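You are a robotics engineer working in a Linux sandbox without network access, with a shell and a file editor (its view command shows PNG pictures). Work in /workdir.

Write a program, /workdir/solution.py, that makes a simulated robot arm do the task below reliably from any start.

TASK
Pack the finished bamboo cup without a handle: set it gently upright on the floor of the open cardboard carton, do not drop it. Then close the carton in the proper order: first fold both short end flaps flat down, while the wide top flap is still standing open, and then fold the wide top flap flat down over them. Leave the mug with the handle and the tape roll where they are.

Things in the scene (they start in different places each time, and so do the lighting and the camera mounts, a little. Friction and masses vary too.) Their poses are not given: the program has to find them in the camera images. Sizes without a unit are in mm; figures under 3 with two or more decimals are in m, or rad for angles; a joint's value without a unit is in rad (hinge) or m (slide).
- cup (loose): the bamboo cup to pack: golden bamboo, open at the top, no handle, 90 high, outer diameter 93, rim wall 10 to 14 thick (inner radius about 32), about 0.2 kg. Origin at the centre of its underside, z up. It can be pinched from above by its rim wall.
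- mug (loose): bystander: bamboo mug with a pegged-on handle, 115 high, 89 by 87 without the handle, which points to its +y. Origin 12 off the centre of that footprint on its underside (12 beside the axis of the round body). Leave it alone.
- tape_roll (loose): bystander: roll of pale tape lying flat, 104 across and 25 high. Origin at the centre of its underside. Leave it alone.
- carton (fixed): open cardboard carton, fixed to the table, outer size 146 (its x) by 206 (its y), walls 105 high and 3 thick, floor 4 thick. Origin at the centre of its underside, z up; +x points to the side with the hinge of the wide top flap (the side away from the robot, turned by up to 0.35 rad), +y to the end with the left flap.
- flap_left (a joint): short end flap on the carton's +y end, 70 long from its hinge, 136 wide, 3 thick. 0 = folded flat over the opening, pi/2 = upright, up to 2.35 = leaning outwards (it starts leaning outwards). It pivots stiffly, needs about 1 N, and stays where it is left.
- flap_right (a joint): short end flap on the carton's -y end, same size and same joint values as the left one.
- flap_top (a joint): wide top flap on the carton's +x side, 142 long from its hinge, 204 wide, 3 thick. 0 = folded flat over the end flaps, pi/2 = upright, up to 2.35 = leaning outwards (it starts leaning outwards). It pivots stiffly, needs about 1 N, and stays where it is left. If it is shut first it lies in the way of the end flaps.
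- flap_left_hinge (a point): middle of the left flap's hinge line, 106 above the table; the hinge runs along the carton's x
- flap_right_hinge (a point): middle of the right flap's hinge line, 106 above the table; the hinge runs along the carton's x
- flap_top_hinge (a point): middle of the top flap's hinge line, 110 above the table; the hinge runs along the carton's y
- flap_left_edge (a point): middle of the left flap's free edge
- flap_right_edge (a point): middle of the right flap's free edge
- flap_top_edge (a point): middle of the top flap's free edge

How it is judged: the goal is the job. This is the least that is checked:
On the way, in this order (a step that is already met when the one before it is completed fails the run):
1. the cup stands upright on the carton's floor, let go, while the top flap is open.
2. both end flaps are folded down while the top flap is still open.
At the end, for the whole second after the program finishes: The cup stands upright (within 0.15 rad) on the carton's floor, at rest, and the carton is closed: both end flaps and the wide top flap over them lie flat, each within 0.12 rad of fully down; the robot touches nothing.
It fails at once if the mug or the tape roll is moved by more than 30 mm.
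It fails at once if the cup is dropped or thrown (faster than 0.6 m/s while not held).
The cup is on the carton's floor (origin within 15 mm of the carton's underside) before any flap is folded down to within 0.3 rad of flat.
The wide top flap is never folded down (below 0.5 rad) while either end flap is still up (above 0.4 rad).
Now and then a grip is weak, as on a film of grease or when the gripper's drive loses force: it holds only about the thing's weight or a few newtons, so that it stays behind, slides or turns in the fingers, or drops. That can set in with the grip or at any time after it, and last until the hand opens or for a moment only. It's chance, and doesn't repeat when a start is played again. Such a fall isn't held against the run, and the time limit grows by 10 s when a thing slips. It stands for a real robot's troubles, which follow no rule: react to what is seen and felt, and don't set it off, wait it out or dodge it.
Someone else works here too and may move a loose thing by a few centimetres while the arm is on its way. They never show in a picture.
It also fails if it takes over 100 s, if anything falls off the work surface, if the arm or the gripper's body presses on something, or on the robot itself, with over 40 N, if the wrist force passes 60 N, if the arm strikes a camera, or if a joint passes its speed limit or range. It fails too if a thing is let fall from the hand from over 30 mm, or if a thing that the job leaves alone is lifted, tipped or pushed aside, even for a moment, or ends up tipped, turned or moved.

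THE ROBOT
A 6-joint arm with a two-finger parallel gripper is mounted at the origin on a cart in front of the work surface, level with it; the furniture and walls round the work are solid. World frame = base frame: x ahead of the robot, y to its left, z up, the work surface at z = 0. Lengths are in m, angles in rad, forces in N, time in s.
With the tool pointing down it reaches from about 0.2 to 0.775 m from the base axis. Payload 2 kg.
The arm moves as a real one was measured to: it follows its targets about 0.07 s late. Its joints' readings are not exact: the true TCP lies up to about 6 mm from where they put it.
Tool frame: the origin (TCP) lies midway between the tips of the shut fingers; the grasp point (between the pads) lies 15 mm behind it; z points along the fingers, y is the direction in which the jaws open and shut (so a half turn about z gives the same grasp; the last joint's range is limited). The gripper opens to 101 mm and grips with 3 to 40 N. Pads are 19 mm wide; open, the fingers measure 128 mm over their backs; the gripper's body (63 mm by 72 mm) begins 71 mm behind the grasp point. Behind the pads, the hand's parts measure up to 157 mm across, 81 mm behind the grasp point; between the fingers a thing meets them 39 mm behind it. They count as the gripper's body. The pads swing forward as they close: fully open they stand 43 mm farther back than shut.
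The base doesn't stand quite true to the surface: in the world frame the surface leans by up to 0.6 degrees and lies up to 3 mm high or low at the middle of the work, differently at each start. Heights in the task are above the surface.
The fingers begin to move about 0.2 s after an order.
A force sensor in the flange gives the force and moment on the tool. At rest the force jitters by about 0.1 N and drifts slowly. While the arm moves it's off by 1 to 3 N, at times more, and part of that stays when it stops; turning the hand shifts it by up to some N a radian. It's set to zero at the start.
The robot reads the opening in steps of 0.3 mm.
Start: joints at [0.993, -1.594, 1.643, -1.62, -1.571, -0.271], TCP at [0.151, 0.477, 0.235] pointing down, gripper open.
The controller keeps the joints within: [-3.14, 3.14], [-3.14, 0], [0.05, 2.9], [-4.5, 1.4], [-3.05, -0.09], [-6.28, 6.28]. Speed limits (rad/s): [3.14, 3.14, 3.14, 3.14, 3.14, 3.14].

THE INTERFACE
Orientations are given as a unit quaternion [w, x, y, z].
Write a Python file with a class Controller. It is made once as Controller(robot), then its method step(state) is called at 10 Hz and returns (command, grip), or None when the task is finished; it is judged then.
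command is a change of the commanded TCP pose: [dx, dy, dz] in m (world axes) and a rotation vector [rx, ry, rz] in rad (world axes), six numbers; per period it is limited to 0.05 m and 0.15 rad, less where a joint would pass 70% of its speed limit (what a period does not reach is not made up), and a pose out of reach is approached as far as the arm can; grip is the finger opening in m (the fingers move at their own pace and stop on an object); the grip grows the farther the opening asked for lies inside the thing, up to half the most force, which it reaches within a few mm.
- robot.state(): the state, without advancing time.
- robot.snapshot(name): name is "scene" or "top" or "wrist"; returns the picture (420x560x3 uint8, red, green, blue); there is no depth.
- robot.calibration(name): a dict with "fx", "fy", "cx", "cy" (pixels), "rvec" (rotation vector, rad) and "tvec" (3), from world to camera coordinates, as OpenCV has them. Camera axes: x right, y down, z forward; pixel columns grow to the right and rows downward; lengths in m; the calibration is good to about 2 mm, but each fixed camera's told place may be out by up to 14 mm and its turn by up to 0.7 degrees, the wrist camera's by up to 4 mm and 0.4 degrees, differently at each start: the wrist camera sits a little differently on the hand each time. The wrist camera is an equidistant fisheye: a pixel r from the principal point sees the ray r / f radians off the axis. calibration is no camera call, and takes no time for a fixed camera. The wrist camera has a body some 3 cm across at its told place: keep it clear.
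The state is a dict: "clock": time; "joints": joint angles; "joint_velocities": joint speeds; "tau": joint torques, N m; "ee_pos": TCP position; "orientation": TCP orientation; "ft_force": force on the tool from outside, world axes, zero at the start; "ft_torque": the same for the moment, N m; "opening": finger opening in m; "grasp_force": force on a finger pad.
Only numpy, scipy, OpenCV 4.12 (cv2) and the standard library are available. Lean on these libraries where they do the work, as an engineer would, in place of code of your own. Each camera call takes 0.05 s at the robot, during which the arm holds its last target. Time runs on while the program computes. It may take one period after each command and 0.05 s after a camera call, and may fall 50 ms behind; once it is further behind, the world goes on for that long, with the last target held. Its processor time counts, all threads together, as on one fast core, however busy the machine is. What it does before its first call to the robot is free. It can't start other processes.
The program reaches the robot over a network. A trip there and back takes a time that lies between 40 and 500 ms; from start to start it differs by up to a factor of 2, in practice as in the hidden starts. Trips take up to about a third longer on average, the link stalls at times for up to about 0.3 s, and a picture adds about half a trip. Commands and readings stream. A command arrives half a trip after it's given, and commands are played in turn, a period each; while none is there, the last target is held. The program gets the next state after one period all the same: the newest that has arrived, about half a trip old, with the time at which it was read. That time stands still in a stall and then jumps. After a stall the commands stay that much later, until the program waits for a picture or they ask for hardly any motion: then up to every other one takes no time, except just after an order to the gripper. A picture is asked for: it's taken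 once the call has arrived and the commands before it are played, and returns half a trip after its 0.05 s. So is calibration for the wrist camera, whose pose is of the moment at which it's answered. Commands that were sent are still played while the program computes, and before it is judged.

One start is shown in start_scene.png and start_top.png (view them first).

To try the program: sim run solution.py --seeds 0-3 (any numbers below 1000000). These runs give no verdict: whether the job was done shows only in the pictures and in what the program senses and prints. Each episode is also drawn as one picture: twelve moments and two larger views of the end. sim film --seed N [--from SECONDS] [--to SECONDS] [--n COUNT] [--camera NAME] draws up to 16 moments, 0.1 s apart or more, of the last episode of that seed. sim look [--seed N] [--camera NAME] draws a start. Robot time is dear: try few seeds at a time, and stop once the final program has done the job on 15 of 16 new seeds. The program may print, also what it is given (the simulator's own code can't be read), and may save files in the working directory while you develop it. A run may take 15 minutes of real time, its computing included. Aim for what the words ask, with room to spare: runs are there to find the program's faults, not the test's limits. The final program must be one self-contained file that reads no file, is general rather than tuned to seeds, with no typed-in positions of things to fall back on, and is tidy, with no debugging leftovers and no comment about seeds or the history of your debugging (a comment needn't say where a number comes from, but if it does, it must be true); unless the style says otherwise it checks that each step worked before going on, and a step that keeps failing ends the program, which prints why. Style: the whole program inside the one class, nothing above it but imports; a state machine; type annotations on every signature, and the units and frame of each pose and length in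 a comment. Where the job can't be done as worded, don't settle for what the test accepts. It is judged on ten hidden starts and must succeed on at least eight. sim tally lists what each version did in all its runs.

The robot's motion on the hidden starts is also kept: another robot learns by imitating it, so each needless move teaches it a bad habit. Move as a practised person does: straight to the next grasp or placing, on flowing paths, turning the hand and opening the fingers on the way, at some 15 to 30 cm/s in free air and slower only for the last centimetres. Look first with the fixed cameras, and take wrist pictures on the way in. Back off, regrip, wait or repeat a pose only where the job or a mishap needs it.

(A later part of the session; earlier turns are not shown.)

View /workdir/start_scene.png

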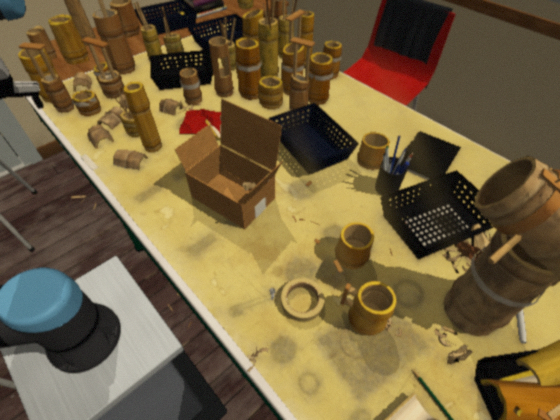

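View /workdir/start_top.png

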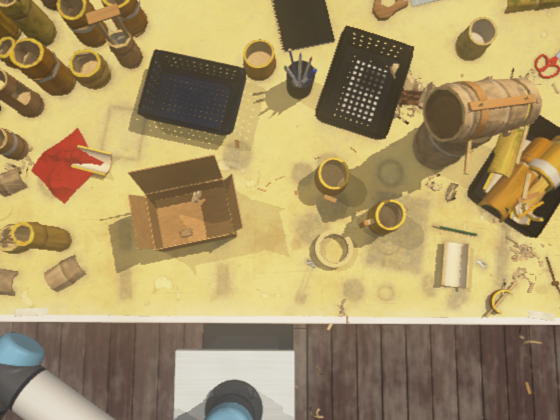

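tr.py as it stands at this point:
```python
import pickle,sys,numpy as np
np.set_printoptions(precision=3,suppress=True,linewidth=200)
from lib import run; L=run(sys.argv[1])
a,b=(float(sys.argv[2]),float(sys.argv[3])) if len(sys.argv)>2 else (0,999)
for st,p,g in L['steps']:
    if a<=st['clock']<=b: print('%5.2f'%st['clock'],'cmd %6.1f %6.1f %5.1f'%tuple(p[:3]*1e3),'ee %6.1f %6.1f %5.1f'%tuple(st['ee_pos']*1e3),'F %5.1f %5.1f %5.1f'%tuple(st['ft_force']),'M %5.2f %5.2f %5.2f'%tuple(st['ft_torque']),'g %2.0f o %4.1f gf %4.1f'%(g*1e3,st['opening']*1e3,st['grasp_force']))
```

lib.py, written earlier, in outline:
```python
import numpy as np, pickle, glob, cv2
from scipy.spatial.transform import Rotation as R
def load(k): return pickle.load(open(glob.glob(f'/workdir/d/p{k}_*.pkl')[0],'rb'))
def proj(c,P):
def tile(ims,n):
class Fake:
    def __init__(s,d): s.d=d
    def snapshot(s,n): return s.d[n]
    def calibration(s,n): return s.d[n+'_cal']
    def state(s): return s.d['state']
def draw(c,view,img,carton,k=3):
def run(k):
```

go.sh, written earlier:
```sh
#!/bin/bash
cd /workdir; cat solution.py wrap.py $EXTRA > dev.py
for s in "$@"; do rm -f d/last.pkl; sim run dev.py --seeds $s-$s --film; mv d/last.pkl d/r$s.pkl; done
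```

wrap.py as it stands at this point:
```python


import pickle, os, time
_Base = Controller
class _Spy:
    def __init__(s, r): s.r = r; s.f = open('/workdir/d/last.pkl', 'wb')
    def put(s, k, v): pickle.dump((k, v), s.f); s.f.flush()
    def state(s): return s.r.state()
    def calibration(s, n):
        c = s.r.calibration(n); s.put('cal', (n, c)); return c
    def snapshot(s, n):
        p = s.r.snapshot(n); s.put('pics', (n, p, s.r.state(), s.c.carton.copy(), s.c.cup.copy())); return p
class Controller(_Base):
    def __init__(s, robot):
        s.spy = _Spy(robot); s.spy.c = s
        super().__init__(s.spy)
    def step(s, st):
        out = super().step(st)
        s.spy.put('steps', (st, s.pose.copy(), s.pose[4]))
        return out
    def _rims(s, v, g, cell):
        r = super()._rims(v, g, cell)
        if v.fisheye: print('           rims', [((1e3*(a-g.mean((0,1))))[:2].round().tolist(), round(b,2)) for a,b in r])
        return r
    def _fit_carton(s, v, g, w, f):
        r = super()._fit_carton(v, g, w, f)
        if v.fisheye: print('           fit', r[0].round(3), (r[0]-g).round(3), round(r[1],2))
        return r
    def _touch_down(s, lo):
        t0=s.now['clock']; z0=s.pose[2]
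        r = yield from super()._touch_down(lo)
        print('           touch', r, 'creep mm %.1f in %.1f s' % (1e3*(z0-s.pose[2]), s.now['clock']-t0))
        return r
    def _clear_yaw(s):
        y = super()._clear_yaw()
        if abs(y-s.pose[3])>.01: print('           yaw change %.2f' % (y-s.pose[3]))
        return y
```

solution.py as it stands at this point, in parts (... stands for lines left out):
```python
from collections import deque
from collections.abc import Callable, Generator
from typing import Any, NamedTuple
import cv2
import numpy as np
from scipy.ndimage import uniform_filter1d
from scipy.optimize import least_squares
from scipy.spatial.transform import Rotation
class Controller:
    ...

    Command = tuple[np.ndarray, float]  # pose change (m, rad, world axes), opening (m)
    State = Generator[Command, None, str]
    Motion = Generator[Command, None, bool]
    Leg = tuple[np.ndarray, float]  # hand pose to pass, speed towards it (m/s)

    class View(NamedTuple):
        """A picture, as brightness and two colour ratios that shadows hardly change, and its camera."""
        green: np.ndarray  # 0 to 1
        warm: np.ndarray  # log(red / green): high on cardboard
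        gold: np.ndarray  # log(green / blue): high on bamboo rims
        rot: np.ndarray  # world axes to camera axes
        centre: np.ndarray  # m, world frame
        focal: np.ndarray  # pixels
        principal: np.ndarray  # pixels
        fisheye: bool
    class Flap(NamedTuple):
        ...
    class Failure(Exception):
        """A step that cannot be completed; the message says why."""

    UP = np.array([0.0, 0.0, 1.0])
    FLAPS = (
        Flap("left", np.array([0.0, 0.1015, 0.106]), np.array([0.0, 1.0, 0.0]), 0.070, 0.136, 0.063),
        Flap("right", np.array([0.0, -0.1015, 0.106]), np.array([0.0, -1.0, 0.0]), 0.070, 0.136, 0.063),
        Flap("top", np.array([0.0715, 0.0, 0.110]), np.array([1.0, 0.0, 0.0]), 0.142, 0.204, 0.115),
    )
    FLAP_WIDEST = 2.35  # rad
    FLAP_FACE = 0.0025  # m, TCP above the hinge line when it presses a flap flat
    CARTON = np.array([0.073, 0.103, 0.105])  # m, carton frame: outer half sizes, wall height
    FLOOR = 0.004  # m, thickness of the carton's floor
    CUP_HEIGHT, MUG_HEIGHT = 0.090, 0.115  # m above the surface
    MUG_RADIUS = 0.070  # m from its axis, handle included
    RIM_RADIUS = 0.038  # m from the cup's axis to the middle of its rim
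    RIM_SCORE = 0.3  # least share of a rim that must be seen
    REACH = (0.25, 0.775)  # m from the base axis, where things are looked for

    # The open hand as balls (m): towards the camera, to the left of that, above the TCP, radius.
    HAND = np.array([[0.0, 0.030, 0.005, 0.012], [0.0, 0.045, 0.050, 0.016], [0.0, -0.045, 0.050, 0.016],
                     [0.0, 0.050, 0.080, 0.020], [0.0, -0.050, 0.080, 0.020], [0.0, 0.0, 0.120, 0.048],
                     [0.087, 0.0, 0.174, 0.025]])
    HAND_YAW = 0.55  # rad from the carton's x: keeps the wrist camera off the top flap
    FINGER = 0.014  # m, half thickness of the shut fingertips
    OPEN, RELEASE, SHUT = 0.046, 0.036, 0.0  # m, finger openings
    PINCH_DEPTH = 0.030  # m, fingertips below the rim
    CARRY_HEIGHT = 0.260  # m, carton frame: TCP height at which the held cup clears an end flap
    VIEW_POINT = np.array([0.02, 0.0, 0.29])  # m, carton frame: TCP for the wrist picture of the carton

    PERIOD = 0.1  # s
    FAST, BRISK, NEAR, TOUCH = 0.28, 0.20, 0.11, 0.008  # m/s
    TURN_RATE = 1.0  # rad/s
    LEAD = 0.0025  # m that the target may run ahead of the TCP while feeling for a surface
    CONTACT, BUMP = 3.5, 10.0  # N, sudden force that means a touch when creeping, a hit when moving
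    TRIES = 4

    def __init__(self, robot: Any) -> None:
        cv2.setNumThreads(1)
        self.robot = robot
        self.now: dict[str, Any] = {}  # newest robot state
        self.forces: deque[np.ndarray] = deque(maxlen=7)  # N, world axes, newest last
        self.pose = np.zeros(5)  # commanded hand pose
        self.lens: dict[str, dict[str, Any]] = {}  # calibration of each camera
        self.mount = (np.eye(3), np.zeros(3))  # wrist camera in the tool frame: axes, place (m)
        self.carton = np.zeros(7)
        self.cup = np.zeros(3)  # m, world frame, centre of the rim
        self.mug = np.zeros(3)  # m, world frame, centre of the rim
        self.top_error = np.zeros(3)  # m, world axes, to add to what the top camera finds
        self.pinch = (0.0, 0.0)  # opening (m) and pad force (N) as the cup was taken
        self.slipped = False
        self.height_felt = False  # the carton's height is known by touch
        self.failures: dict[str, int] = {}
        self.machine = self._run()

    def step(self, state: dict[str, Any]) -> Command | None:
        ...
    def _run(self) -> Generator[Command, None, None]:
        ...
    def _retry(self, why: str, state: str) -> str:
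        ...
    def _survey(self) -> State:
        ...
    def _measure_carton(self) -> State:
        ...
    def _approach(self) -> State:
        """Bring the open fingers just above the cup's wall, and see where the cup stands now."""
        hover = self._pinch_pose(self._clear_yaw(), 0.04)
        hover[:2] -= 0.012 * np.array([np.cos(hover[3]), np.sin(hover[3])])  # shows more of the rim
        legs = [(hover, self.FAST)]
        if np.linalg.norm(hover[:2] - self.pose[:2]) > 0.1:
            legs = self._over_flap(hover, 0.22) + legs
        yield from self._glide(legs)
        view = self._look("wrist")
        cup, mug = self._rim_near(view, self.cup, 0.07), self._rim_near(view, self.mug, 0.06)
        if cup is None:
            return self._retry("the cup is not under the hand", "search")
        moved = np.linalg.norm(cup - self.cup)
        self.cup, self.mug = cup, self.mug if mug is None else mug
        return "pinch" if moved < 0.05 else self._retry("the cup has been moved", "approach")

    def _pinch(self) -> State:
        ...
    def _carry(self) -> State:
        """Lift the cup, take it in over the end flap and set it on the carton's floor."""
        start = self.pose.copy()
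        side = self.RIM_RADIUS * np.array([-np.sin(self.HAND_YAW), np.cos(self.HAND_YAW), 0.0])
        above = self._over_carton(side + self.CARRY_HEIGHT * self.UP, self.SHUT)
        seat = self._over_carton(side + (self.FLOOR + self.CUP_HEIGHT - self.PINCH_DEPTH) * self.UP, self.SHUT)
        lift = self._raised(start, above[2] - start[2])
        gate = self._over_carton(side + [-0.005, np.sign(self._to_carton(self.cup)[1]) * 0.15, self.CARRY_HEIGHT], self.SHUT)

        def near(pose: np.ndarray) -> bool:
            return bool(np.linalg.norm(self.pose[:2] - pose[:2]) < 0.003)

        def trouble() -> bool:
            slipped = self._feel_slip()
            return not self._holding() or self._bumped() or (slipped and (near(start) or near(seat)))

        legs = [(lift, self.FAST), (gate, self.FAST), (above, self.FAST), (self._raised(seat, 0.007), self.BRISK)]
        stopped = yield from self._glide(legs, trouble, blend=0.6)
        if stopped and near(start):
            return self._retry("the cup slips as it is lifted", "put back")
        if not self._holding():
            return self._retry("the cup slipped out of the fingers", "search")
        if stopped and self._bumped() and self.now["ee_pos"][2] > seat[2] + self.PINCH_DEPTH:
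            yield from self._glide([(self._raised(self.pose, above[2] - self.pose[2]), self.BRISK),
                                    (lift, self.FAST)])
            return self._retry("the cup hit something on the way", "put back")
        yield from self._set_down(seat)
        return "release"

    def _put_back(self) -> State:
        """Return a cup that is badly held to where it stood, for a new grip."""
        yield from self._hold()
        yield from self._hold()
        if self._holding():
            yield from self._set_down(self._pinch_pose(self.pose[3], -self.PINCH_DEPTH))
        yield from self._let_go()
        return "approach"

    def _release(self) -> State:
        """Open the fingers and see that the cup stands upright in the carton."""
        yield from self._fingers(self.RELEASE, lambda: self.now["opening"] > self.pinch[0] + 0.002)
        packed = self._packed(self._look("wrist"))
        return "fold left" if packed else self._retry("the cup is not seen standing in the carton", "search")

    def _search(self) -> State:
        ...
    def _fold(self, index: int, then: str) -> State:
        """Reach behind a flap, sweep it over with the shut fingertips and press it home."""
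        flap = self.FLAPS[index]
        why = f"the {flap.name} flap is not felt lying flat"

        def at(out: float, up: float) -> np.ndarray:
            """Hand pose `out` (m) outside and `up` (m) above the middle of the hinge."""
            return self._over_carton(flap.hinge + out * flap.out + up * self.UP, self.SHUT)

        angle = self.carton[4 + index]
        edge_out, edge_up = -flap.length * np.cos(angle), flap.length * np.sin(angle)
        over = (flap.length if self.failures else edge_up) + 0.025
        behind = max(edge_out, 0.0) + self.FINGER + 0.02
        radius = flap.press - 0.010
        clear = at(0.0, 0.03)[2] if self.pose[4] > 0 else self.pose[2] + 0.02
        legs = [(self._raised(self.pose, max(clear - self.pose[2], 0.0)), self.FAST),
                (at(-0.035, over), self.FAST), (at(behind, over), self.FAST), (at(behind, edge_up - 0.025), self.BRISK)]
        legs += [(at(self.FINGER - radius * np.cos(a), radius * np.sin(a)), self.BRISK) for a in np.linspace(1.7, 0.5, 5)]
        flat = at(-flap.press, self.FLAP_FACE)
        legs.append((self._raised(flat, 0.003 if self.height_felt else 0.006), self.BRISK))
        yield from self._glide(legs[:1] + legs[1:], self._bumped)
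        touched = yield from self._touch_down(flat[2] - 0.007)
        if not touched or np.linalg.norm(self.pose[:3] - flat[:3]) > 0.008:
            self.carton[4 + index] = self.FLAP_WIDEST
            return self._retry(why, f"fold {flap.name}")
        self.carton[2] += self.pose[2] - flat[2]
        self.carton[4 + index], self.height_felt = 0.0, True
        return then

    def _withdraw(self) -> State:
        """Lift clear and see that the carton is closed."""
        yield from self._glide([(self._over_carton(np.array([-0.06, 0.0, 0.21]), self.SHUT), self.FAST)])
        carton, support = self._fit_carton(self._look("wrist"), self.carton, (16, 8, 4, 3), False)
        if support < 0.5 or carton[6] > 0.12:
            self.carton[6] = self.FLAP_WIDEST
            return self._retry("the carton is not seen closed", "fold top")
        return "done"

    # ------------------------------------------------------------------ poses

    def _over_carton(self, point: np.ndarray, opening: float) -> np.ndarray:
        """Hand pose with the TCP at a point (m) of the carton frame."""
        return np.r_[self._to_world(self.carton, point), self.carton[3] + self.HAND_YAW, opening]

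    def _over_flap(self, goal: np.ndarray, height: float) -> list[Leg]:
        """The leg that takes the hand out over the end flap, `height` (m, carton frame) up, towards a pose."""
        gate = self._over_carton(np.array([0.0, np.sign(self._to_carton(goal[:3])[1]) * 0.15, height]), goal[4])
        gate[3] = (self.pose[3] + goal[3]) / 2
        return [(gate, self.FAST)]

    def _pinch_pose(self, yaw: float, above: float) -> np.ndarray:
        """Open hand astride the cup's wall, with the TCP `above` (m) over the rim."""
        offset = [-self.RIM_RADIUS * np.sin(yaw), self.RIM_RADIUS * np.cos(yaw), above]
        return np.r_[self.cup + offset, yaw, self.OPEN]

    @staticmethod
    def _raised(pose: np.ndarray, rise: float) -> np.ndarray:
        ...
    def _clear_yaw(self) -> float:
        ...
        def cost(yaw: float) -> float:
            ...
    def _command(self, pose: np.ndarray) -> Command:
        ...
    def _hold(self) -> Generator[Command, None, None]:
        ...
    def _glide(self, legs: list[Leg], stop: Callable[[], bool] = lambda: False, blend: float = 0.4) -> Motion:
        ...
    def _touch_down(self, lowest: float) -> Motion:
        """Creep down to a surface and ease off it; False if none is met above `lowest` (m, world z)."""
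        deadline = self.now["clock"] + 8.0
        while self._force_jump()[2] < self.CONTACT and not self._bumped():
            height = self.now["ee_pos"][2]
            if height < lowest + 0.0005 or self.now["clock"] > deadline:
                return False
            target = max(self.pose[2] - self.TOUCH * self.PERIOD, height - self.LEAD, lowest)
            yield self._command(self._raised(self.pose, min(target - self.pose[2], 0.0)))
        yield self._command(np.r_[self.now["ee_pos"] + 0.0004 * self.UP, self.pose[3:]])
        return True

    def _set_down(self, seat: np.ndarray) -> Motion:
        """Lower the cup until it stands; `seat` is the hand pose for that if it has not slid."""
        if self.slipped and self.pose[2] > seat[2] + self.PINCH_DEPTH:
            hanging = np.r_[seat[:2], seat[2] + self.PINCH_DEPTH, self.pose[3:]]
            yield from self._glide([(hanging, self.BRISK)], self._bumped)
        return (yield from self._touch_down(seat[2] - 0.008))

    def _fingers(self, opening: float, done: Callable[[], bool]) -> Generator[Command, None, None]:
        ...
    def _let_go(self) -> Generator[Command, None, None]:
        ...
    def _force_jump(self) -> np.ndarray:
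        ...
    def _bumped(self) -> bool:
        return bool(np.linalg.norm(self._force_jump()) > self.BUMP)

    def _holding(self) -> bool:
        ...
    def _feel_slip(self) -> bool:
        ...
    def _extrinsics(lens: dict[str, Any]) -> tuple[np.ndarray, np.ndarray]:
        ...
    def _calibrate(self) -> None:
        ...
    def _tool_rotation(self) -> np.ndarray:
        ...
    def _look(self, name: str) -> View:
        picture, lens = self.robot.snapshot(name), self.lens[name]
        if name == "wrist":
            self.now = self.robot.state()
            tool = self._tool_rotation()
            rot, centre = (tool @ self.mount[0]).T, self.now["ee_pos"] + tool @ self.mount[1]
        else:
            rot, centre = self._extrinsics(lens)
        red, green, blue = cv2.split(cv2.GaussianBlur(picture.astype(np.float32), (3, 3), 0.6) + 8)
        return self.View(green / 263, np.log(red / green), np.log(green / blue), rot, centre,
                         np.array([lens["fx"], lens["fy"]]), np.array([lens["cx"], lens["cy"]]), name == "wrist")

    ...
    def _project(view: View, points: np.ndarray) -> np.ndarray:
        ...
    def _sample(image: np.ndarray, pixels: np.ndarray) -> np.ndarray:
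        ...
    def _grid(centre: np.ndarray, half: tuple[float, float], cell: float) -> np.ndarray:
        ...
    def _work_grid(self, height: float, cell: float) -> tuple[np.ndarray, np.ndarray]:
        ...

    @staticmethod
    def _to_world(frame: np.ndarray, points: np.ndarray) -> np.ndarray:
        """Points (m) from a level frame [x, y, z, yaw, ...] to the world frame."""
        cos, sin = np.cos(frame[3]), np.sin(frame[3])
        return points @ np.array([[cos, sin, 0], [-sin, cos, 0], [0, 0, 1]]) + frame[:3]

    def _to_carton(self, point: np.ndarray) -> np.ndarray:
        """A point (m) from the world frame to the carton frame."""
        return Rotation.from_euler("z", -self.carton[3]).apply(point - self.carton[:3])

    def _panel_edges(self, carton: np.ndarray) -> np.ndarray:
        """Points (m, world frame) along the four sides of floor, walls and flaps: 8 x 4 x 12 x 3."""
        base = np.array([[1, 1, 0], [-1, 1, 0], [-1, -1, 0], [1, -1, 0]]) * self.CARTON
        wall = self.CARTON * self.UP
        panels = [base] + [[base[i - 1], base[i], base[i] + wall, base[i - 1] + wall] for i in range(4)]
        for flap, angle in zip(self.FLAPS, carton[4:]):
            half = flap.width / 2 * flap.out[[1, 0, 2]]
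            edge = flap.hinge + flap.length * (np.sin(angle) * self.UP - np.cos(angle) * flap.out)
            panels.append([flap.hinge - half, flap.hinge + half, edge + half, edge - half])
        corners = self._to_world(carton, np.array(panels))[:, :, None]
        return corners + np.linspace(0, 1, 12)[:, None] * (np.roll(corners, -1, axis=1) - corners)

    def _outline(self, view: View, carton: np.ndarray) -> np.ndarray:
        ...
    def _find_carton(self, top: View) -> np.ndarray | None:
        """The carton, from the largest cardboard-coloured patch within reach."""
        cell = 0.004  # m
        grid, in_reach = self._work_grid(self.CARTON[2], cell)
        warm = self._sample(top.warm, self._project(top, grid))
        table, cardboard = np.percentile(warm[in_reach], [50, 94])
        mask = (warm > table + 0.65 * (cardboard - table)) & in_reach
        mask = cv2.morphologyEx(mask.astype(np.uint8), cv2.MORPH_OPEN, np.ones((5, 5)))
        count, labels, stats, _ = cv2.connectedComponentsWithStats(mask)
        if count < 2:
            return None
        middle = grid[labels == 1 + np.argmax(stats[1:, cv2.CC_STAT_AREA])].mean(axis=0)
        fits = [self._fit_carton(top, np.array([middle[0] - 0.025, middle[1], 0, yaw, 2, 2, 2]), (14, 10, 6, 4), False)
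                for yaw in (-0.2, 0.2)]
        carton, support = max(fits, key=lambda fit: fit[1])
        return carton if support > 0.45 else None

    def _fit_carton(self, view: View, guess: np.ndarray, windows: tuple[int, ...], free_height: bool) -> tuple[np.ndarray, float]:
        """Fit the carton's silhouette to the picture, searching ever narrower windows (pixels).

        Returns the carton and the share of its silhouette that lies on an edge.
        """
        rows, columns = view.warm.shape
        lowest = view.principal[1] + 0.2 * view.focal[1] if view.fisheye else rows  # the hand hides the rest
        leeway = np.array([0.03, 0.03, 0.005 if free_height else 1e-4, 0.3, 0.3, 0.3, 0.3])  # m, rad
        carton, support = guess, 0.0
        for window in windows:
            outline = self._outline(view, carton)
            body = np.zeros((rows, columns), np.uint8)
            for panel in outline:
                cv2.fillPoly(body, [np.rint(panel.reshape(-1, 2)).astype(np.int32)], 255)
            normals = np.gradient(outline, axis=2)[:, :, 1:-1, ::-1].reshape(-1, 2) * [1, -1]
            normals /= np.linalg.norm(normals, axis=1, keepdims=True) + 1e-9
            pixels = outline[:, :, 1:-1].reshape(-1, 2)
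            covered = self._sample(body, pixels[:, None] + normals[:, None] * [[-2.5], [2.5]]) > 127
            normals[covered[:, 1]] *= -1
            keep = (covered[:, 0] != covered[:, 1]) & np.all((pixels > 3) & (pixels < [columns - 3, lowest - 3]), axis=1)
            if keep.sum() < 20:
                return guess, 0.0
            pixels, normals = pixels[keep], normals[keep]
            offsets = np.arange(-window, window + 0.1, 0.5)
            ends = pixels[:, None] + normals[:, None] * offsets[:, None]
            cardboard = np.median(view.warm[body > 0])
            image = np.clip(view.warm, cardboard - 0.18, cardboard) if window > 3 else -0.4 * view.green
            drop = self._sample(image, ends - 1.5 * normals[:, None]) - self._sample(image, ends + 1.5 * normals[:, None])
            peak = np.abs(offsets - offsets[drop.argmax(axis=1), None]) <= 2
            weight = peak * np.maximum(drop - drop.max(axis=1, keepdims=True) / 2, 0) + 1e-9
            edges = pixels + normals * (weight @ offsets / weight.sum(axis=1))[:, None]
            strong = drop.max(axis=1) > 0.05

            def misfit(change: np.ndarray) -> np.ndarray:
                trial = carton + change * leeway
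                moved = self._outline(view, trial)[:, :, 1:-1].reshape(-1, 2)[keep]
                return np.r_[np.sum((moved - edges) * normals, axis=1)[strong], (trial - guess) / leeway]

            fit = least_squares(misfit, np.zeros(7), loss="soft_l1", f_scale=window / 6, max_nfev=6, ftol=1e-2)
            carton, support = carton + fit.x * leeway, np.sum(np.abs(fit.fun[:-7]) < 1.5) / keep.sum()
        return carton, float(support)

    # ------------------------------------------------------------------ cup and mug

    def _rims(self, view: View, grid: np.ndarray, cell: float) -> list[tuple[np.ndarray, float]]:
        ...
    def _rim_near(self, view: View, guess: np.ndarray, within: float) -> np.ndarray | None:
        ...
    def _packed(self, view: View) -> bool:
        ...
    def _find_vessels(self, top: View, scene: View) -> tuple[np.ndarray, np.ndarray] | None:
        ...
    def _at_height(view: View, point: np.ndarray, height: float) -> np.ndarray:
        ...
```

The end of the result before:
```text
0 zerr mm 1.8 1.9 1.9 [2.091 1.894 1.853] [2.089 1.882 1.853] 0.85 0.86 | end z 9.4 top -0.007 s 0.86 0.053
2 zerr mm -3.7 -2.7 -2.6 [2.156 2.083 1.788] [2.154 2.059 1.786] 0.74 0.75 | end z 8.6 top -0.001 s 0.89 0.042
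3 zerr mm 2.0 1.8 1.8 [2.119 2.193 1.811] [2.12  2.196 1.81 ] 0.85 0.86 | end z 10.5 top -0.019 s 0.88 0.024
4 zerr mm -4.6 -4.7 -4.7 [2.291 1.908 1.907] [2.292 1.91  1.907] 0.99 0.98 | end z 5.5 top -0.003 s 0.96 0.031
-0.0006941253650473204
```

```bash
cd /workdir; python3 - <<'E'
s=open('solution.py').read()
def rep(a,b):
    global s
    assert s.count(a)==1,(a,s.count(a)); s=s.replace(a,b)
rep('''"""A picture, as brightness and two colour ratios that shadows hardly change, and its camera."""
        green: np.ndarray  # 0 to 1
''','''"""A picture as two colour ratios that shadows hardly change, and its camera."""
''')
rep("green / 263, ","")
rep(" if window > 3 else -0.4 * view.green","")
rep("(14, 10, 6, 4), False","(14, 10, 6, 3), False")
rep("0.204, 0.115)","0.204, 0.125)")
rep("FLAP_FACE = 0.0025  # m, TCP above the hinge line when","FLAP_FACE = 0.004  # m, TCP above the hinge line, as the camera places it, when")
rep("RIM_SCORE = 0.3 ","RIM_SCORE = 0.45 ")
rep("0.11, 0.008  #","0.11, 0.010  #")
rep("        self.failures: dict","        self.eased_at = -1.0  # s, when the hand last eased off a surface\n        self.failures: dict")
rep('''        yield self._command(np.r_[self.now["ee_pos"] + 0.0004''','''        self.eased_at = self.now["clock"]
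        yield self._command(np.r_[self.now["ee_pos"] + 0.0004''')
rep('''        return bool(np.linalg.norm(self._force_jump()) > self.BUMP)''','''        """Whether the hand hits something; the force of the last touch gets time to fade."""
        return bool(self.now["clock"] > self.eased_at + 0.9 and np.linalg.norm(self._force_jump()) > self.BUMP)''')
a=s.index("        angle = self.carton[4 + index]");b=s.index("        if not touched or")
s=s[:a]+'''        angle = self.carton[4 + index]
        edge_out, edge_up = -flap.length * np.cos(angle), flap.length * np.sin(angle)
        over, behind = flap.length + 0.022, max(edge_out, 0.0) + self.FINGER + 0.02
        radius = flap.length - 0.014  # m: any deeper, and the flap's edge jams under the knuckles
        flat = at(-flap.press, self.FLAP_FACE)
        rise = max(at(0.0, 0.025)[2] - self.pose[2], 0.0)  # m, out of the cup before the fingers shut
        legs = [(self._raised(self.pose, rise), self.FAST), (at(-0.035, over), self.FAST), (at(behind, over), self.FAST),
                (at(behind, edge_up - 0.022), self.BRISK)]
        legs += [(at(self.FINGER - radius * np.cos(a), radius * np.sin(a)), self.BRISK)
                 for a in np.linspace(max(angle - 0.15, 1.6), 0.5, 7)]
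        legs.append((self._raised(flat, 0.003 if self.height_felt else 0.007), self.BRISK))
        yield from self._glide(legs, self._bumped)
        touched = yield from self._touch_down(flat[2] - 0.008)
'''+s[b:]
rep("flat[:3]) > 0.008:","flat[:3]) > (0.005 if self.height_felt else 0.010):")
rep("np.array([-0.06, 0.0, 0.21])","np.array([-0.04, 0.0, 0.22])")
rep("(16, 8, 4, 3), False)\n        if support < 0.5","(16, 8, 4, 3), True)\n        if support < 0.5")
rep("> self.pinch[0] + 0.002)","> 0.018)")
rep('''self._clear_yaw(), 0.04)''','''self._clear_yaw(), 0.03)''')
rep('''            legs = self._over_flap(hover, 0.22) + legs
''','''            gate = self._over_carton(np.array([0.0, self._gate(), 0.22]), self.OPEN)
            gate[3] = (self.pose[3] + hover[3]) / 2
            high = self._raised(hover, 0.04)  # passes over the mug
            high[:2] += 0.035 * (gate[:2] - hover[:2]) / np.linalg.norm(gate[:2] - hover[:2])
            legs = [(gate, self.FAST), (high, self.FAST)] + legs
''')
a=s.index("    def _over_flap");b=s.index("    def _pinch_pose")
s=s[:a]+'''    def _gate(self) -> float:
        """Where (m, carton's y) to cross the end flap on the cup's side, well clear of the top flap."""
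        towards_cup = Rotation.from_euler("z", -self.carton[3]).apply(self.cup - self.carton[:3])
        return float(np.copysign(0.15, towards_cup[1]))

'''+s[b:]
a=s.index("    def _to_carton");b=s.index("    def _panel_edges")
s=s[:a]+s[b:]
rep("np.sign(self._to_carton(self.cup)[1]) * 0.15","self._gate()")
rep("yield from self._set_down(seat)\n","yield from self._set_down(seat, 0.008)\n")
rep("-self.PINCH_DEPTH))\n        yield from self._let_go()","-self.PINCH_DEPTH), 0.0)\n        yield from self._let_go()")
rep('''seat: np.ndarray) -> Motion:
        """Lower the cup until it stands; `seat` is the hand pose for that if it has not slid."""
        if self.slipped and self.pose[2]''','''seat: np.ndarray, doubt: float) -> Motion:
        """Lower the cup until it stands: at hand pose `seat`, up to `doubt` (m) lower, or higher if it slid."""
        if self.pose[2]''')
rep("seat[2] - 0.008))","seat[2] - doubt))")
open('solution.py','w').write(s)
E
sed -i 's/^import pickle, os, time/import pickle, os, time\nnp.set_printoptions(suppress=True,linewidth=200)/' wrap.py; ./go.sh 4 5 6 7 8 9
```

```text
seed 4: ran (26.1 s, 0.11 s of it while the program computed)
  peaks (forces smoothed over 0.04 s; joint_speed as a share of its limit): {'wrist_N': 31.15, 'joint_speed': 0.27}
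  printed:
      0.0 s  survey
      0.0 s  measure carton
               fit [ 0.526  0.067 -0.006 -0.327  2.307  1.923  1.919] [ 0.01   0.002 -0.006 -0.048 -0.117  0.164  0.048] 0.87
      3.2 s  approach
               rims [([0.0, -13.0], 0.72)]
               rims [([-1.0, -18.0], 0.62)]
      5.2 s  pinch
      6.9 s  carry
               touch True creep mm 8.0 in 1.2 s
     11.6 s  release
               rims [([2.0, 0.0], 0.7)]
     12.2 s  fold left
               touch True creep mm 4.8 in 0.1 s
             the left flap is not felt lying flat
     14.1 s  fold left
               touch True creep mm 1.4 in 0.5 s
     17.0 s  fold right
               touch True creep mm 2.9 in 0.7 s
     19.9 s  fold top
               touch True creep mm 3.8 in 0.8 s
     23.8 s  withdraw
               fit [ 0.527  0.067  0.005 -0.323  0.     0.    -0.012] [ 0.001 -0.     0.006  0.004  0.     0.    -0.012] 0.89
    done: the cup is packed and the carton is closed
seed 4 drawn, picture: /workdir/pics/film_20_4.png
1 run
seed 5: ran (24.4 s, 0.2 s of it while the program computed)
  peaks (forces smoothed over 0.04 s; joint_speed as a share of its limit): {'wrist_N': 29.72, 'joint_speed': 0.26}
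  printed:
      0.0 s  survey
      0.0 s  measure carton
               fit [ 0.518  0.097 -0.007 -0.192  2.053  2.238  1.758] [ 0.002 -0.003 -0.007 -0.017  0.081  0.08   0.032] 0.85
      3.3 s  approach
               rims [([5.0, -2.0], 0.79)]
               rims []
      5.3 s  pinch
      7.0 s  carry
               touch True creep mm 4.8 in 0.9 s
     11.5 s  release
               rims [([8.0, -2.0], 0.7)]
     12.1 s  fold left
               touch True creep mm 1.6 in 0.6 s
     15.0 s  fold right
               touch True creep mm 3.6 in 0.8 s
     18.3 s  fold top
               touch True creep mm 3.4 in 0.8 s
     22.0 s  withdraw
               fit [ 0.519  0.096  0.005 -0.185  0.     0.    -0.007] [ 0.001 -0.     0.008  0.007  0.     0.    -0.007] 0.94
    done: the cup is packed and the carton is closed
seed 5 drawn, picture: /workdir/pics/film_21_5.png
1 run
seed 6: ran (25.3 s, 0.11 s of it while the program computed)
  peaks (forces smoothed over 0.04 s; joint_speed as a share of its limit): {'wrist_N': 31.52, 'joint_speed': 0.26}
  printed:
      0.0 s  survey
      0.0 s  measure carton
               fit [ 0.494  0.049 -0.    -0.124  1.931  2.386  1.869] [ 0.001 -0.001 -0.    -0.043  0.012  0.122  0.016] 0.87
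      3.2 s  approach
               rims [([-3.0, -0.0], 0.74)]
               rims []
      5.2 s  pinch
      6.9 s  carry
               touch True creep mm 6.1 in 1.0 s
     11.5 s  release
               rims [([-1.0, -2.0], 0.65)]
     12.1 s  fold left
               touch True creep mm 6.8 in 1.1 s
     15.4 s  fold right
               touch True creep mm 3.0 in 0.9 s
     18.9 s  fold top
               touch True creep mm 3.5 in 1.0 s
     22.9 s  withdraw
               fit [ 0.495  0.05   0.01  -0.118  0.     0.    -0.005] [ 0.002  0.001  0.011  0.006  0.     0.    -0.005] 0.95
    done: the cup is packed and the carton is closed
seed 6 drawn, picture: /workdir/pics/film_22_6.png
1 run
seed 7: ran (27.11 s, 0.17 s of it while the program computed)
  peaks (forces smoothed over 0.04 s; joint_speed as a share of its limit): {'wrist_N': 29.05, 'joint_speed': 0.27}
  printed:
      0.0 s  survey
      0.0 s  measure carton
               fit [ 0.499  0.105  0.001 -0.226  2.141  2.381  1.798] [-0.003 -0.003  0.001 -0.042  0.016  0.074  0.025] 0.89
      3.1 s  approach
               rims [([-3.0, -0.0], 0.7)]
               rims []
      5.7 s  pinch
      7.4 s  carry
               touch True creep mm 2.7 in 1.1 s
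     12.5 s  release
               rims [([-2.0, 2.0], 0.65)]
     13.4 s  fold left
               touch True creep mm 7.2 in 1.4 s
     17.2 s  fold right
               touch True creep mm 3.9 in 1.0 s
     20.8 s  fold top
               touch True creep mm 3.5 in 1.0 s
     24.7 s  withdraw
               fit [ 0.5    0.106  0.009 -0.22   0.     0.    -0.009] [ 0.001  0.001  0.01   0.006  0.     0.    -0.009] 0.93
    done: the cup is packed and the carton is closed
seed 7 drawn, picture: /workdir/pics/film_23_7.png
1 run
seed 8: ran (24.57 s, 0.07 s of it while the program computed)
  peaks (forces smoothed over 0.04 s; joint_speed as a share of its limit): {'wrist_N': 24.55, 'joint_speed': 0.25}; upsets: ['cup was moved 16 mm at 4.5 s']
  printed:
      0.0 s  survey
      0.0 s  measure carton
               fit [ 0.475  0.115 -0.007  0.164  2.137  2.198  1.923] [-0.005  0.004 -0.007 -0.033  0.005  0.112  0.037] 0.92
      2.9 s  approach
               rims [([12.0, 10.0], 0.74)]
               rims []
      5.0 s  pinch
      6.8 s  carry
               touch True creep mm 7.3 in 1.1 s
     11.6 s  release
               rims [([-3.0, -2.0], 0.62)]
     12.2 s  fold left
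               touch True creep mm 3.9 in 0.8 s
     15.4 s  fold right
               touch True creep mm 2.9 in 0.7 s
     18.5 s  fold top
               touch True creep mm 3.2 in 0.7 s
     22.3 s  withdraw
               fit [ 0.477  0.116  0.006  0.167  0.     0.    -0.01 ] [ 0.002  0.001  0.009  0.004  0.     0.    -0.01 ] 0.95
    done: the cup is packed and the carton is closed
seed 8 drawn, picture: /workdir/pics/film_24_8.png
1 run
seed 9: ran (25.58 s, 0.17 s of it while the program computed)
  peaks (forces smoothed over 0.04 s; joint_speed as a share of its limit): {'wrist_N': 22.92, 'joint_speed': 0.29}; upsets: ['cup was moved 22 mm at 4.8 s']
  printed:
      0.0 s  survey
      0.0 s  measure carton
               fit [ 0.523  0.045 -0.003  0.158  2.169  1.979  1.943] [-0.013 -0.01  -0.003 -0.026  0.033  0.043  0.016] 0.92
      3.4 s  approach
               rims [([-21.0, -9.0], 0.7)]
               rims [([-3.0, -3.0], 0.68)]
      5.4 s  pinch
      7.1 s  carry
               touch True creep mm 8.7 in 1.3 s
     11.9 s  release
               rims [([2.0, -2.0], 0.67)]
     12.6 s  fold left
               touch True creep mm 8.1 in 1.3 s
     16.3 s  fold right
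               touch True creep mm 2.7 in 0.7 s
     19.3 s  fold top
               touch True creep mm 3.5 in 0.8 s
     23.2 s  withdraw
               fit [ 0.523  0.046  0.005  0.162  0.     0.    -0.006] [ 0.001  0.001  0.01   0.004  0.     0.    -0.006] 0.95
    done: the cup is packed and the carton is closed
seed 9 drawn, picture: /workdir/pics/film_25_9.png
1 run
```

```bash
cd /workdir; python3 tr.py 4 13.3 14.4; python3 - <<'E'
from lib import *
for k in (4,5,6,7,8,9):
    S=run(k)['steps'];F=np.array([s['ft_force'] for s,_,_ in S]);t=np.array([s['clock'] for s,_,_ in S])
    J=np.array([F[i]-np.median(F[max(0,i-8):i+1],0) for i in range(len(F))]);n=np.linalg.norm(J,axis=1)
    print(k,[(round(t[i],1),round(n[i]),round(S[i][0]['ee_pos'][2]*1e3)) for i in np.where(n>5)[0]])
E
sim film --seed 4 --from 13.5 --to 14.3 --n 8 --camera wrist;
```

```text
13.40 cmd  584.4  239.0 163.0 ee  575.6  212.2 188.6 F  -1.1   4.6   0.2 M  0.20 -0.03 -0.03 g -0 o  0.0 gf  0.0
13.49 cmd  583.6  236.6 149.6 ee  580.4  226.9 181.4 F  -0.4   3.3   0.8 M  0.13  0.00 -0.02 g -0 o -0.0 gf  0.0
13.59 cmd  581.0  229.0 142.5 ee  583.6  236.4 169.0 F  -0.4   4.0   0.1 M  0.14 -0.01 -0.02 g -0 o -0.0 gf  0.0
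13.70 cmd  577.0  217.1 142.3 ee  583.9  237.5 154.0 F  -0.0   4.9  -0.0 M  0.22 -0.07 -0.02 g -0 o -0.0 gf  0.0
13.80 cmd  571.5  200.8 147.4 ee  581.7  231.6 144.6 F   0.5   3.5  -0.4 M  0.20 -0.07 -0.03 g -0 o -0.0 gf  0.0
13.90 cmd  565.5  183.2 151.0 ee  578.1  221.0 142.1 F   0.8   4.7  -0.7 M  0.28 -0.12 -0.03 g -0 o -0.0 gf  0.4
13.99 cmd  574.2  208.3 146.2 ee  574.2  208.3 145.8 F   1.7  11.7  13.1 M  2.29 -0.43 -0.03 g -0 o -0.0 gf  6.3
14.10 cmd  573.3  205.7 147.7 ee  567.9  189.5 150.2 F  -0.3   1.6  -0.1 M -0.38  0.09 -0.01 g -0 o -0.0 gf  0.5
14.20 cmd  570.6  197.7 152.4 ee  571.8  199.3 148.6 F   1.2   3.9   1.0 M  0.34 -0.24 -0.02 g -0 o -0.0 gf  0.0
14.29 cmd  566.0  184.2 160.4 ee  573.5  206.7 147.0 F  -0.1   3.7  -0.8 M  0.24 -0.03 -0.02 g -0 o -0.0 gf  0.0
14.39 cmd  560.0  166.6 171.1 ee  571.6  201.2 150.2 F   0.4   3.6  -0.4 M  0.15 -0.01 -0.02 g -0 o -0.0 gf  0.0
4 [(np.float64(11.5), 9, 57), (np.float64(11.6), 18, 56), (np.float64(14.0), 15, 146), (np.float64(16.9), 6, 109), (np.float64(17.0), 17, 109), (np.float64(19.8), 10, 109), (np.float64(19.9), 21, 109), (np.float64(23.7), 17, 113), (np.float64(23.8), 34, 112), (np.float64(23.9), 6, 113)]
5 [(np.float64(11.4), 11, 59), (np.float64(11.5), 23, 58), (np.float64(11.6), 10, 59), (np.float64(14.9), 9, 108), (np.float64(15.0), 19, 107), (np.float64(15.1), 11, 108), (np.float64(18.2), 5, 107), (np.float64(18.3), 15, 107), (np.float64(18.4), 8, 107), (np.float64(21.9), 13, 111), (np.float64(22.0), 29, 110), (np.float64(22.1), 13, 111)]
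6 [(np.float64(11.4), 7, 64), (np.float64(11.5), 18, 64), (np.float64(15.3), 8, 109), (np.float64(15.4), 19, 109), (np.float64(15.5), 6, 110), (np.float64(18.8), 6, 109), (np.float64(18.9), 16, 109), (np.float64(19.0), 20, 109), (np.float64(22.8), 12, 113), (np.float64(22.9), 25, 113), (np.float64(23.0), 32, 113)]
7 [(np.float64(12.5), 12, 68), (np.float64(12.6), 18, 68), (np.float64(12.7), 6, 68), (np.float64(17.1), 5, 110), (np.float64(17.2), 13, 110), (np.float64(17.3), 20, 110), (np.float64(20.7), 8, 109), (np.float64(20.8), 14, 109), (np.float64(20.9), 20, 109), (np.float64(24.6), 11, 113), (np.float64(24.7), 23, 112), (np.float64(24.8), 29, 112)]
8 [(np.float64(11.5), 5, 57), (np.float64(11.6), 19, 56), (np.float64(15.3), 15, 106), (np.float64(15.4), 26, 106), (np.float64(15.5), 6, 106), (np.float64(18.4), 12, 106), (np.float64(18.5), 23, 106), (np.float64(22.3), 22, 109)]
9 [(np.float64(11.8), 10, 59), (np.float64(11.9), 20, 58), (np.float64(12.0), 11, 58), (np.float64(16.2), 5, 105), (np.float64(16.3), 15, 105), (np.float64(16.4), 9, 105), (np.float64(19.3), 14, 105), (np.float64(19.4), 7, 105), (np.float64(23.1), 6, 109), (np.float64(23.2), 22, 109), (np.float64(23.3), 12, 109)]
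picture: /workdir/pics/part_1_4.png
```

```bash
cd /workdir; cat > t6.py <<'E'
from lib import *; import sys,time,importlib,types
np.set_printoptions(precision=1,suppress=True,linewidth=200)
src=open('solution.py').read()
def variant(reps):
    s=src
    for a,b in reps: assert a in s,a; s=s.replace(a,b)
    m={};exec(s,m);return m['Controller']
dil=[("0.3, 0.3, 0.3, 0.3])","0.3, 0.3, 0.3, 0.3, 2.0])"),("carton, support = guess, 0.0","guess=np.r_[guess[:7],0];carton, support = guess, 0.0"),("axis=1)[strong], (trial","axis=1)[strong]+trial[7], (trial"),("np.zeros(7), loss","np.zeros(8), loss"),("[:-7]","[:-8]")]
data=[]
for k in (0,1,2,3,4,5,6,7,8,9):
    c,V=views(k); W=[v for v in V if v[0]=='wrist']
    truth={1:.1071-.1085}.get(k, W[-1][4][2]+(.0015 if k>=4 else 0))-.0004+.001
    data.append((c,V[0][1],W[0],truth))
def ev(name,C,green=False):
    c=C(None);e=[];d=[];ang=[]
    for c0,top,w,truth in data:
        g=c0._find_carton(top)
        a,s=c._fit_carton(w[1],g,(30,16,8,4,3),True);e.append(1e3*(a[2]-truth));d.append(a[-1]);ang.append(s*10)
    print(name,np.array(e),'mean %.1f sd %.1f'%(np.mean(e),np.std(e)),np.array(d),np.array(ang))
ev('base',variant([]));ev('dil',variant(dil))
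ev('noclip',variant([("image = np.clip(view.warm, cardboard - 0.18, cardboard)","image = np.clip(view.warm, cardboard - (0.18 if window>3 else 1), cardboard+(0 if window>3 else 1))")]))
ev('noclip+dil',variant(dil+[("image = np.clip(view.warm, cardboard - 0.18, cardboard)","image = np.clip(view.warm, cardboard - (0.18 if window>3 else 1), cardboard+(0 if window>3 else 1))")]))
E
python3 t6.py
```

View /workdir/pics/part_1_4.png

```text
base [ 0.1 -2.  -1.4  0.6 -7.1 -6.4 -1.8 -0.4 -5.1 -0.9] mean -2.4 sd 2.6 [1.9 2.  1.8 1.8 1.9 1.8 1.9 1.8 1.9 1.9] [9.4 9.7 8.9 9.3 8.7 8.5 8.7 8.9 9.2 9.2]
dil [13.6  1.3  3.8  9.5  0.4  4.6 15.3 11.6  5.3  5.7] mean 7.1 sd 4.9 [-2.  -0.6 -0.8 -1.3 -1.3 -1.5 -2.4 -1.8 -1.8 -1.2] [9.9 9.8 9.4 9.6 9.6 9.1 9.7 9.5 9.9 9.9]
noclip [ 1.1 -0.7 -0.5  0.6 -5.8 -4.8 -0.4 -0.2 -2.7  0. ] mean -1.3 sd 2.2 [1.9 1.9 1.8 1.8 1.9 1.8 1.9 1.8 1.9 1.9] [9.4 9.5 9.3 9.3 8.8 8.7 8.9 9.3 9.5 9.3]
noclip+dil [13.4  2.9  5.   9.6  0.6  4.3 15.4 10.8  6.8  7.1] mean 7.6 sd 4.5 [-1.9 -0.7 -0.9 -1.4 -1.2 -1.3 -2.3 -1.6 -1.6 -1.3] [9.9 9.9 9.6 9.6 9.6 9.1 9.8 9.7 9.9 9.9]
```

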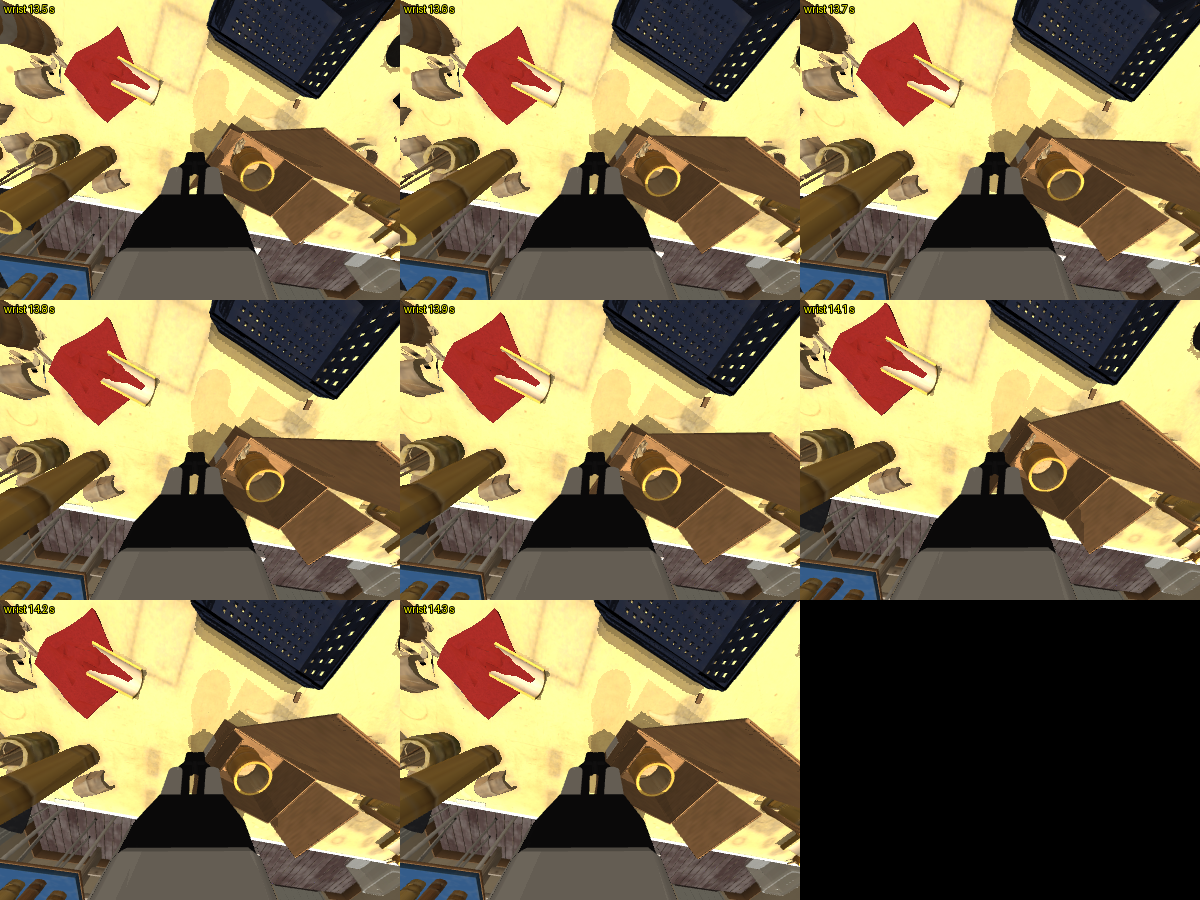

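```bash
cd /workdir; python3 - <<'E'
s=open('solution.py').read()
def rep(a,b):
    global s
    assert s.count(a)==1,(a,s.count(a)); s=s.replace(a,b)
rep("image = np.clip(view.warm, cardboard - 0.18, cardboard)","image = np.clip(view.warm, cardboard - 0.18, cardboard) if window > 3 else view.warm  # mutes shadows' edges")
rep("0.11, 0.010  #","0.11, 0.007  #")
rep("LEAD = 0.0025","LEAD = 0.002")
rep("self._raised(seat, 0.007)","self._raised(seat, 0.006)")
rep("0.003 if self.height_felt else 0.007","0.002 if self.height_felt else 0.005")
a=s.index("        angle = self.carton[4 + index]");b=s.index("        legs.append((self._raised(flat")
s=s[:a]+'''        # The fingertips rise with the flap's edge, which would otherwise jam under the knuckles.
        angle = np.clip(self.carton[4 + index], np.pi / 2, self.FLAP_WIDEST)
        rising = [(self.FINGER - flap.length * np.cos(a), flap.length * np.sin(a) - self.FLAP_BITE)
                  for a in np.linspace(angle, np.pi / 2, 4)]
        radius = flap.length - self.FLAP_BITE
        falling = [(self.FINGER - radius * np.cos(a), radius * np.sin(a)) for a in np.linspace(1.3, 0.5, 4)]
        over, behind = flap.length + 0.022, rising[0][0] + 0.024
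        flat = at(-flap.press, self.FLAP_FACE)
        rise = max(at(0.0, 0.025)[2] - self.pose[2], 0.0)  # m, out of the cup before the fingers shut
        legs = [(pose, self.FAST) for pose in (self._raised(self.pose, rise), at(-0.035, over), at(behind, over))]
        legs += [(at(*point), self.BRISK) for point in [(behind, rising[0][1] - 0.018), *rising, *falling]]
'''+s[b:]
rep("    FLAP_FACE =","    FLAP_BITE = 0.010  # m that the fingertips reach below a flap's edge\n    FLAP_FACE =")
open('solution.py','w').write(s)
E
cat > t7.py <<'E'
import numpy as np
from solution import Controller
np.set_printoptions(precision=0,suppress=True,linewidth=200)
for idx,ang in ((0,2.35),(0,2.1),(0,1.8),(1,2.3),(2,2.05),(2,1.75)):
    c=Controller(None);c.carton=np.array([0,0,0,0,ang,ang,ang]);f=c.FLAPS[idx]
    c.pose=np.array([[-.02,.032,.064,.55,.036],[0,.038,.11,.55,0],[0,-.038,.11,.55,0]][idx]);c._bumped=lambda:False
    def td(l): raise StopAsyncIteration; yield
    c._touch_down=td;P=[c.pose]
    try:
        for _ in c._fold(idx,''): P.append(c.pose)
    except StopAsyncIteration: pass
    P=np.array(P);n=len(P);P=np.column_stack([np.interp(np.arange(0,n-1,.1),np.arange(n),P[:,i]) for i in range(3)])
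    from scipy.signal import lfilter
    P=lfilter([.2],[1,-.8],P-P[0],axis=0)+P[0]
    u=(P-f.hinge)@f.out*1e3;z=(P[:,2]-f.hinge[2])*1e3-2.5;L=f.length*1e3;eu,ez=-L*np.cos(ang),L*np.sin(ang)
    k=u.argmax();clear=np.hypot(np.maximum(abs(u[:k]-eu)-14,0),np.maximum(z[:k]-ez,0)).min()
    eng=[L*np.sqrt(1-((a-14)/L)**2)-b for a,b in zip(u[k:],z[k:]) if 0<a-14<eu]
    rad=[np.hypot(a-14,b) for a,b in zip(u[k:],z[k:]) if a-14<0]
    print(f.name,ang,'n',n,'clear %.0f'%clear,'gap at edge level %.0f'%(u[k:][np.argmax(z[k:]<ez)]-14-eu),'engage',np.array(eng[::4]),'radius',np.array(rad[::12]))
E
python3 t7.py
```

```text
left 2.35 n 28 clear 23 gap at edge level 22 engage [12. 15. 16. 17. 17. 18. 18. 18.] radius [52. 52. 55. 62. 69. 75.]
left 2.1 n 26 clear 20 gap at edge level 21 engage [14. 16. 17. 17. 17. 18.] radius [52. 52. 55. 62. 69. 75.]
left 1.8 n 24 clear 14 gap at edge level 20 engage [17. 18. 18.] radius [52. 52. 55. 61. 69. 75.]
right 2.3 n 27 clear 22 gap at edge level 22 engage [12. 15. 16. 17. 17. 17. 18.] radius [52. 52. 55. 62. 70. 75.]
top 2.05 n 35 clear 22 gap at edge level 22 engage [14. 15. 15. 15. 15. 15. 15. 15. 15. 15.] radius [127. 126. 126. 127. 127. 127. 128. 131. 134. 137.]
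top 1.75 n 31 clear 14 gap at edge level 20 engage [16. 17. 17. 16.] radius [126. 126. 126. 127. 127. 127. 128. 130. 134. 137.]
```

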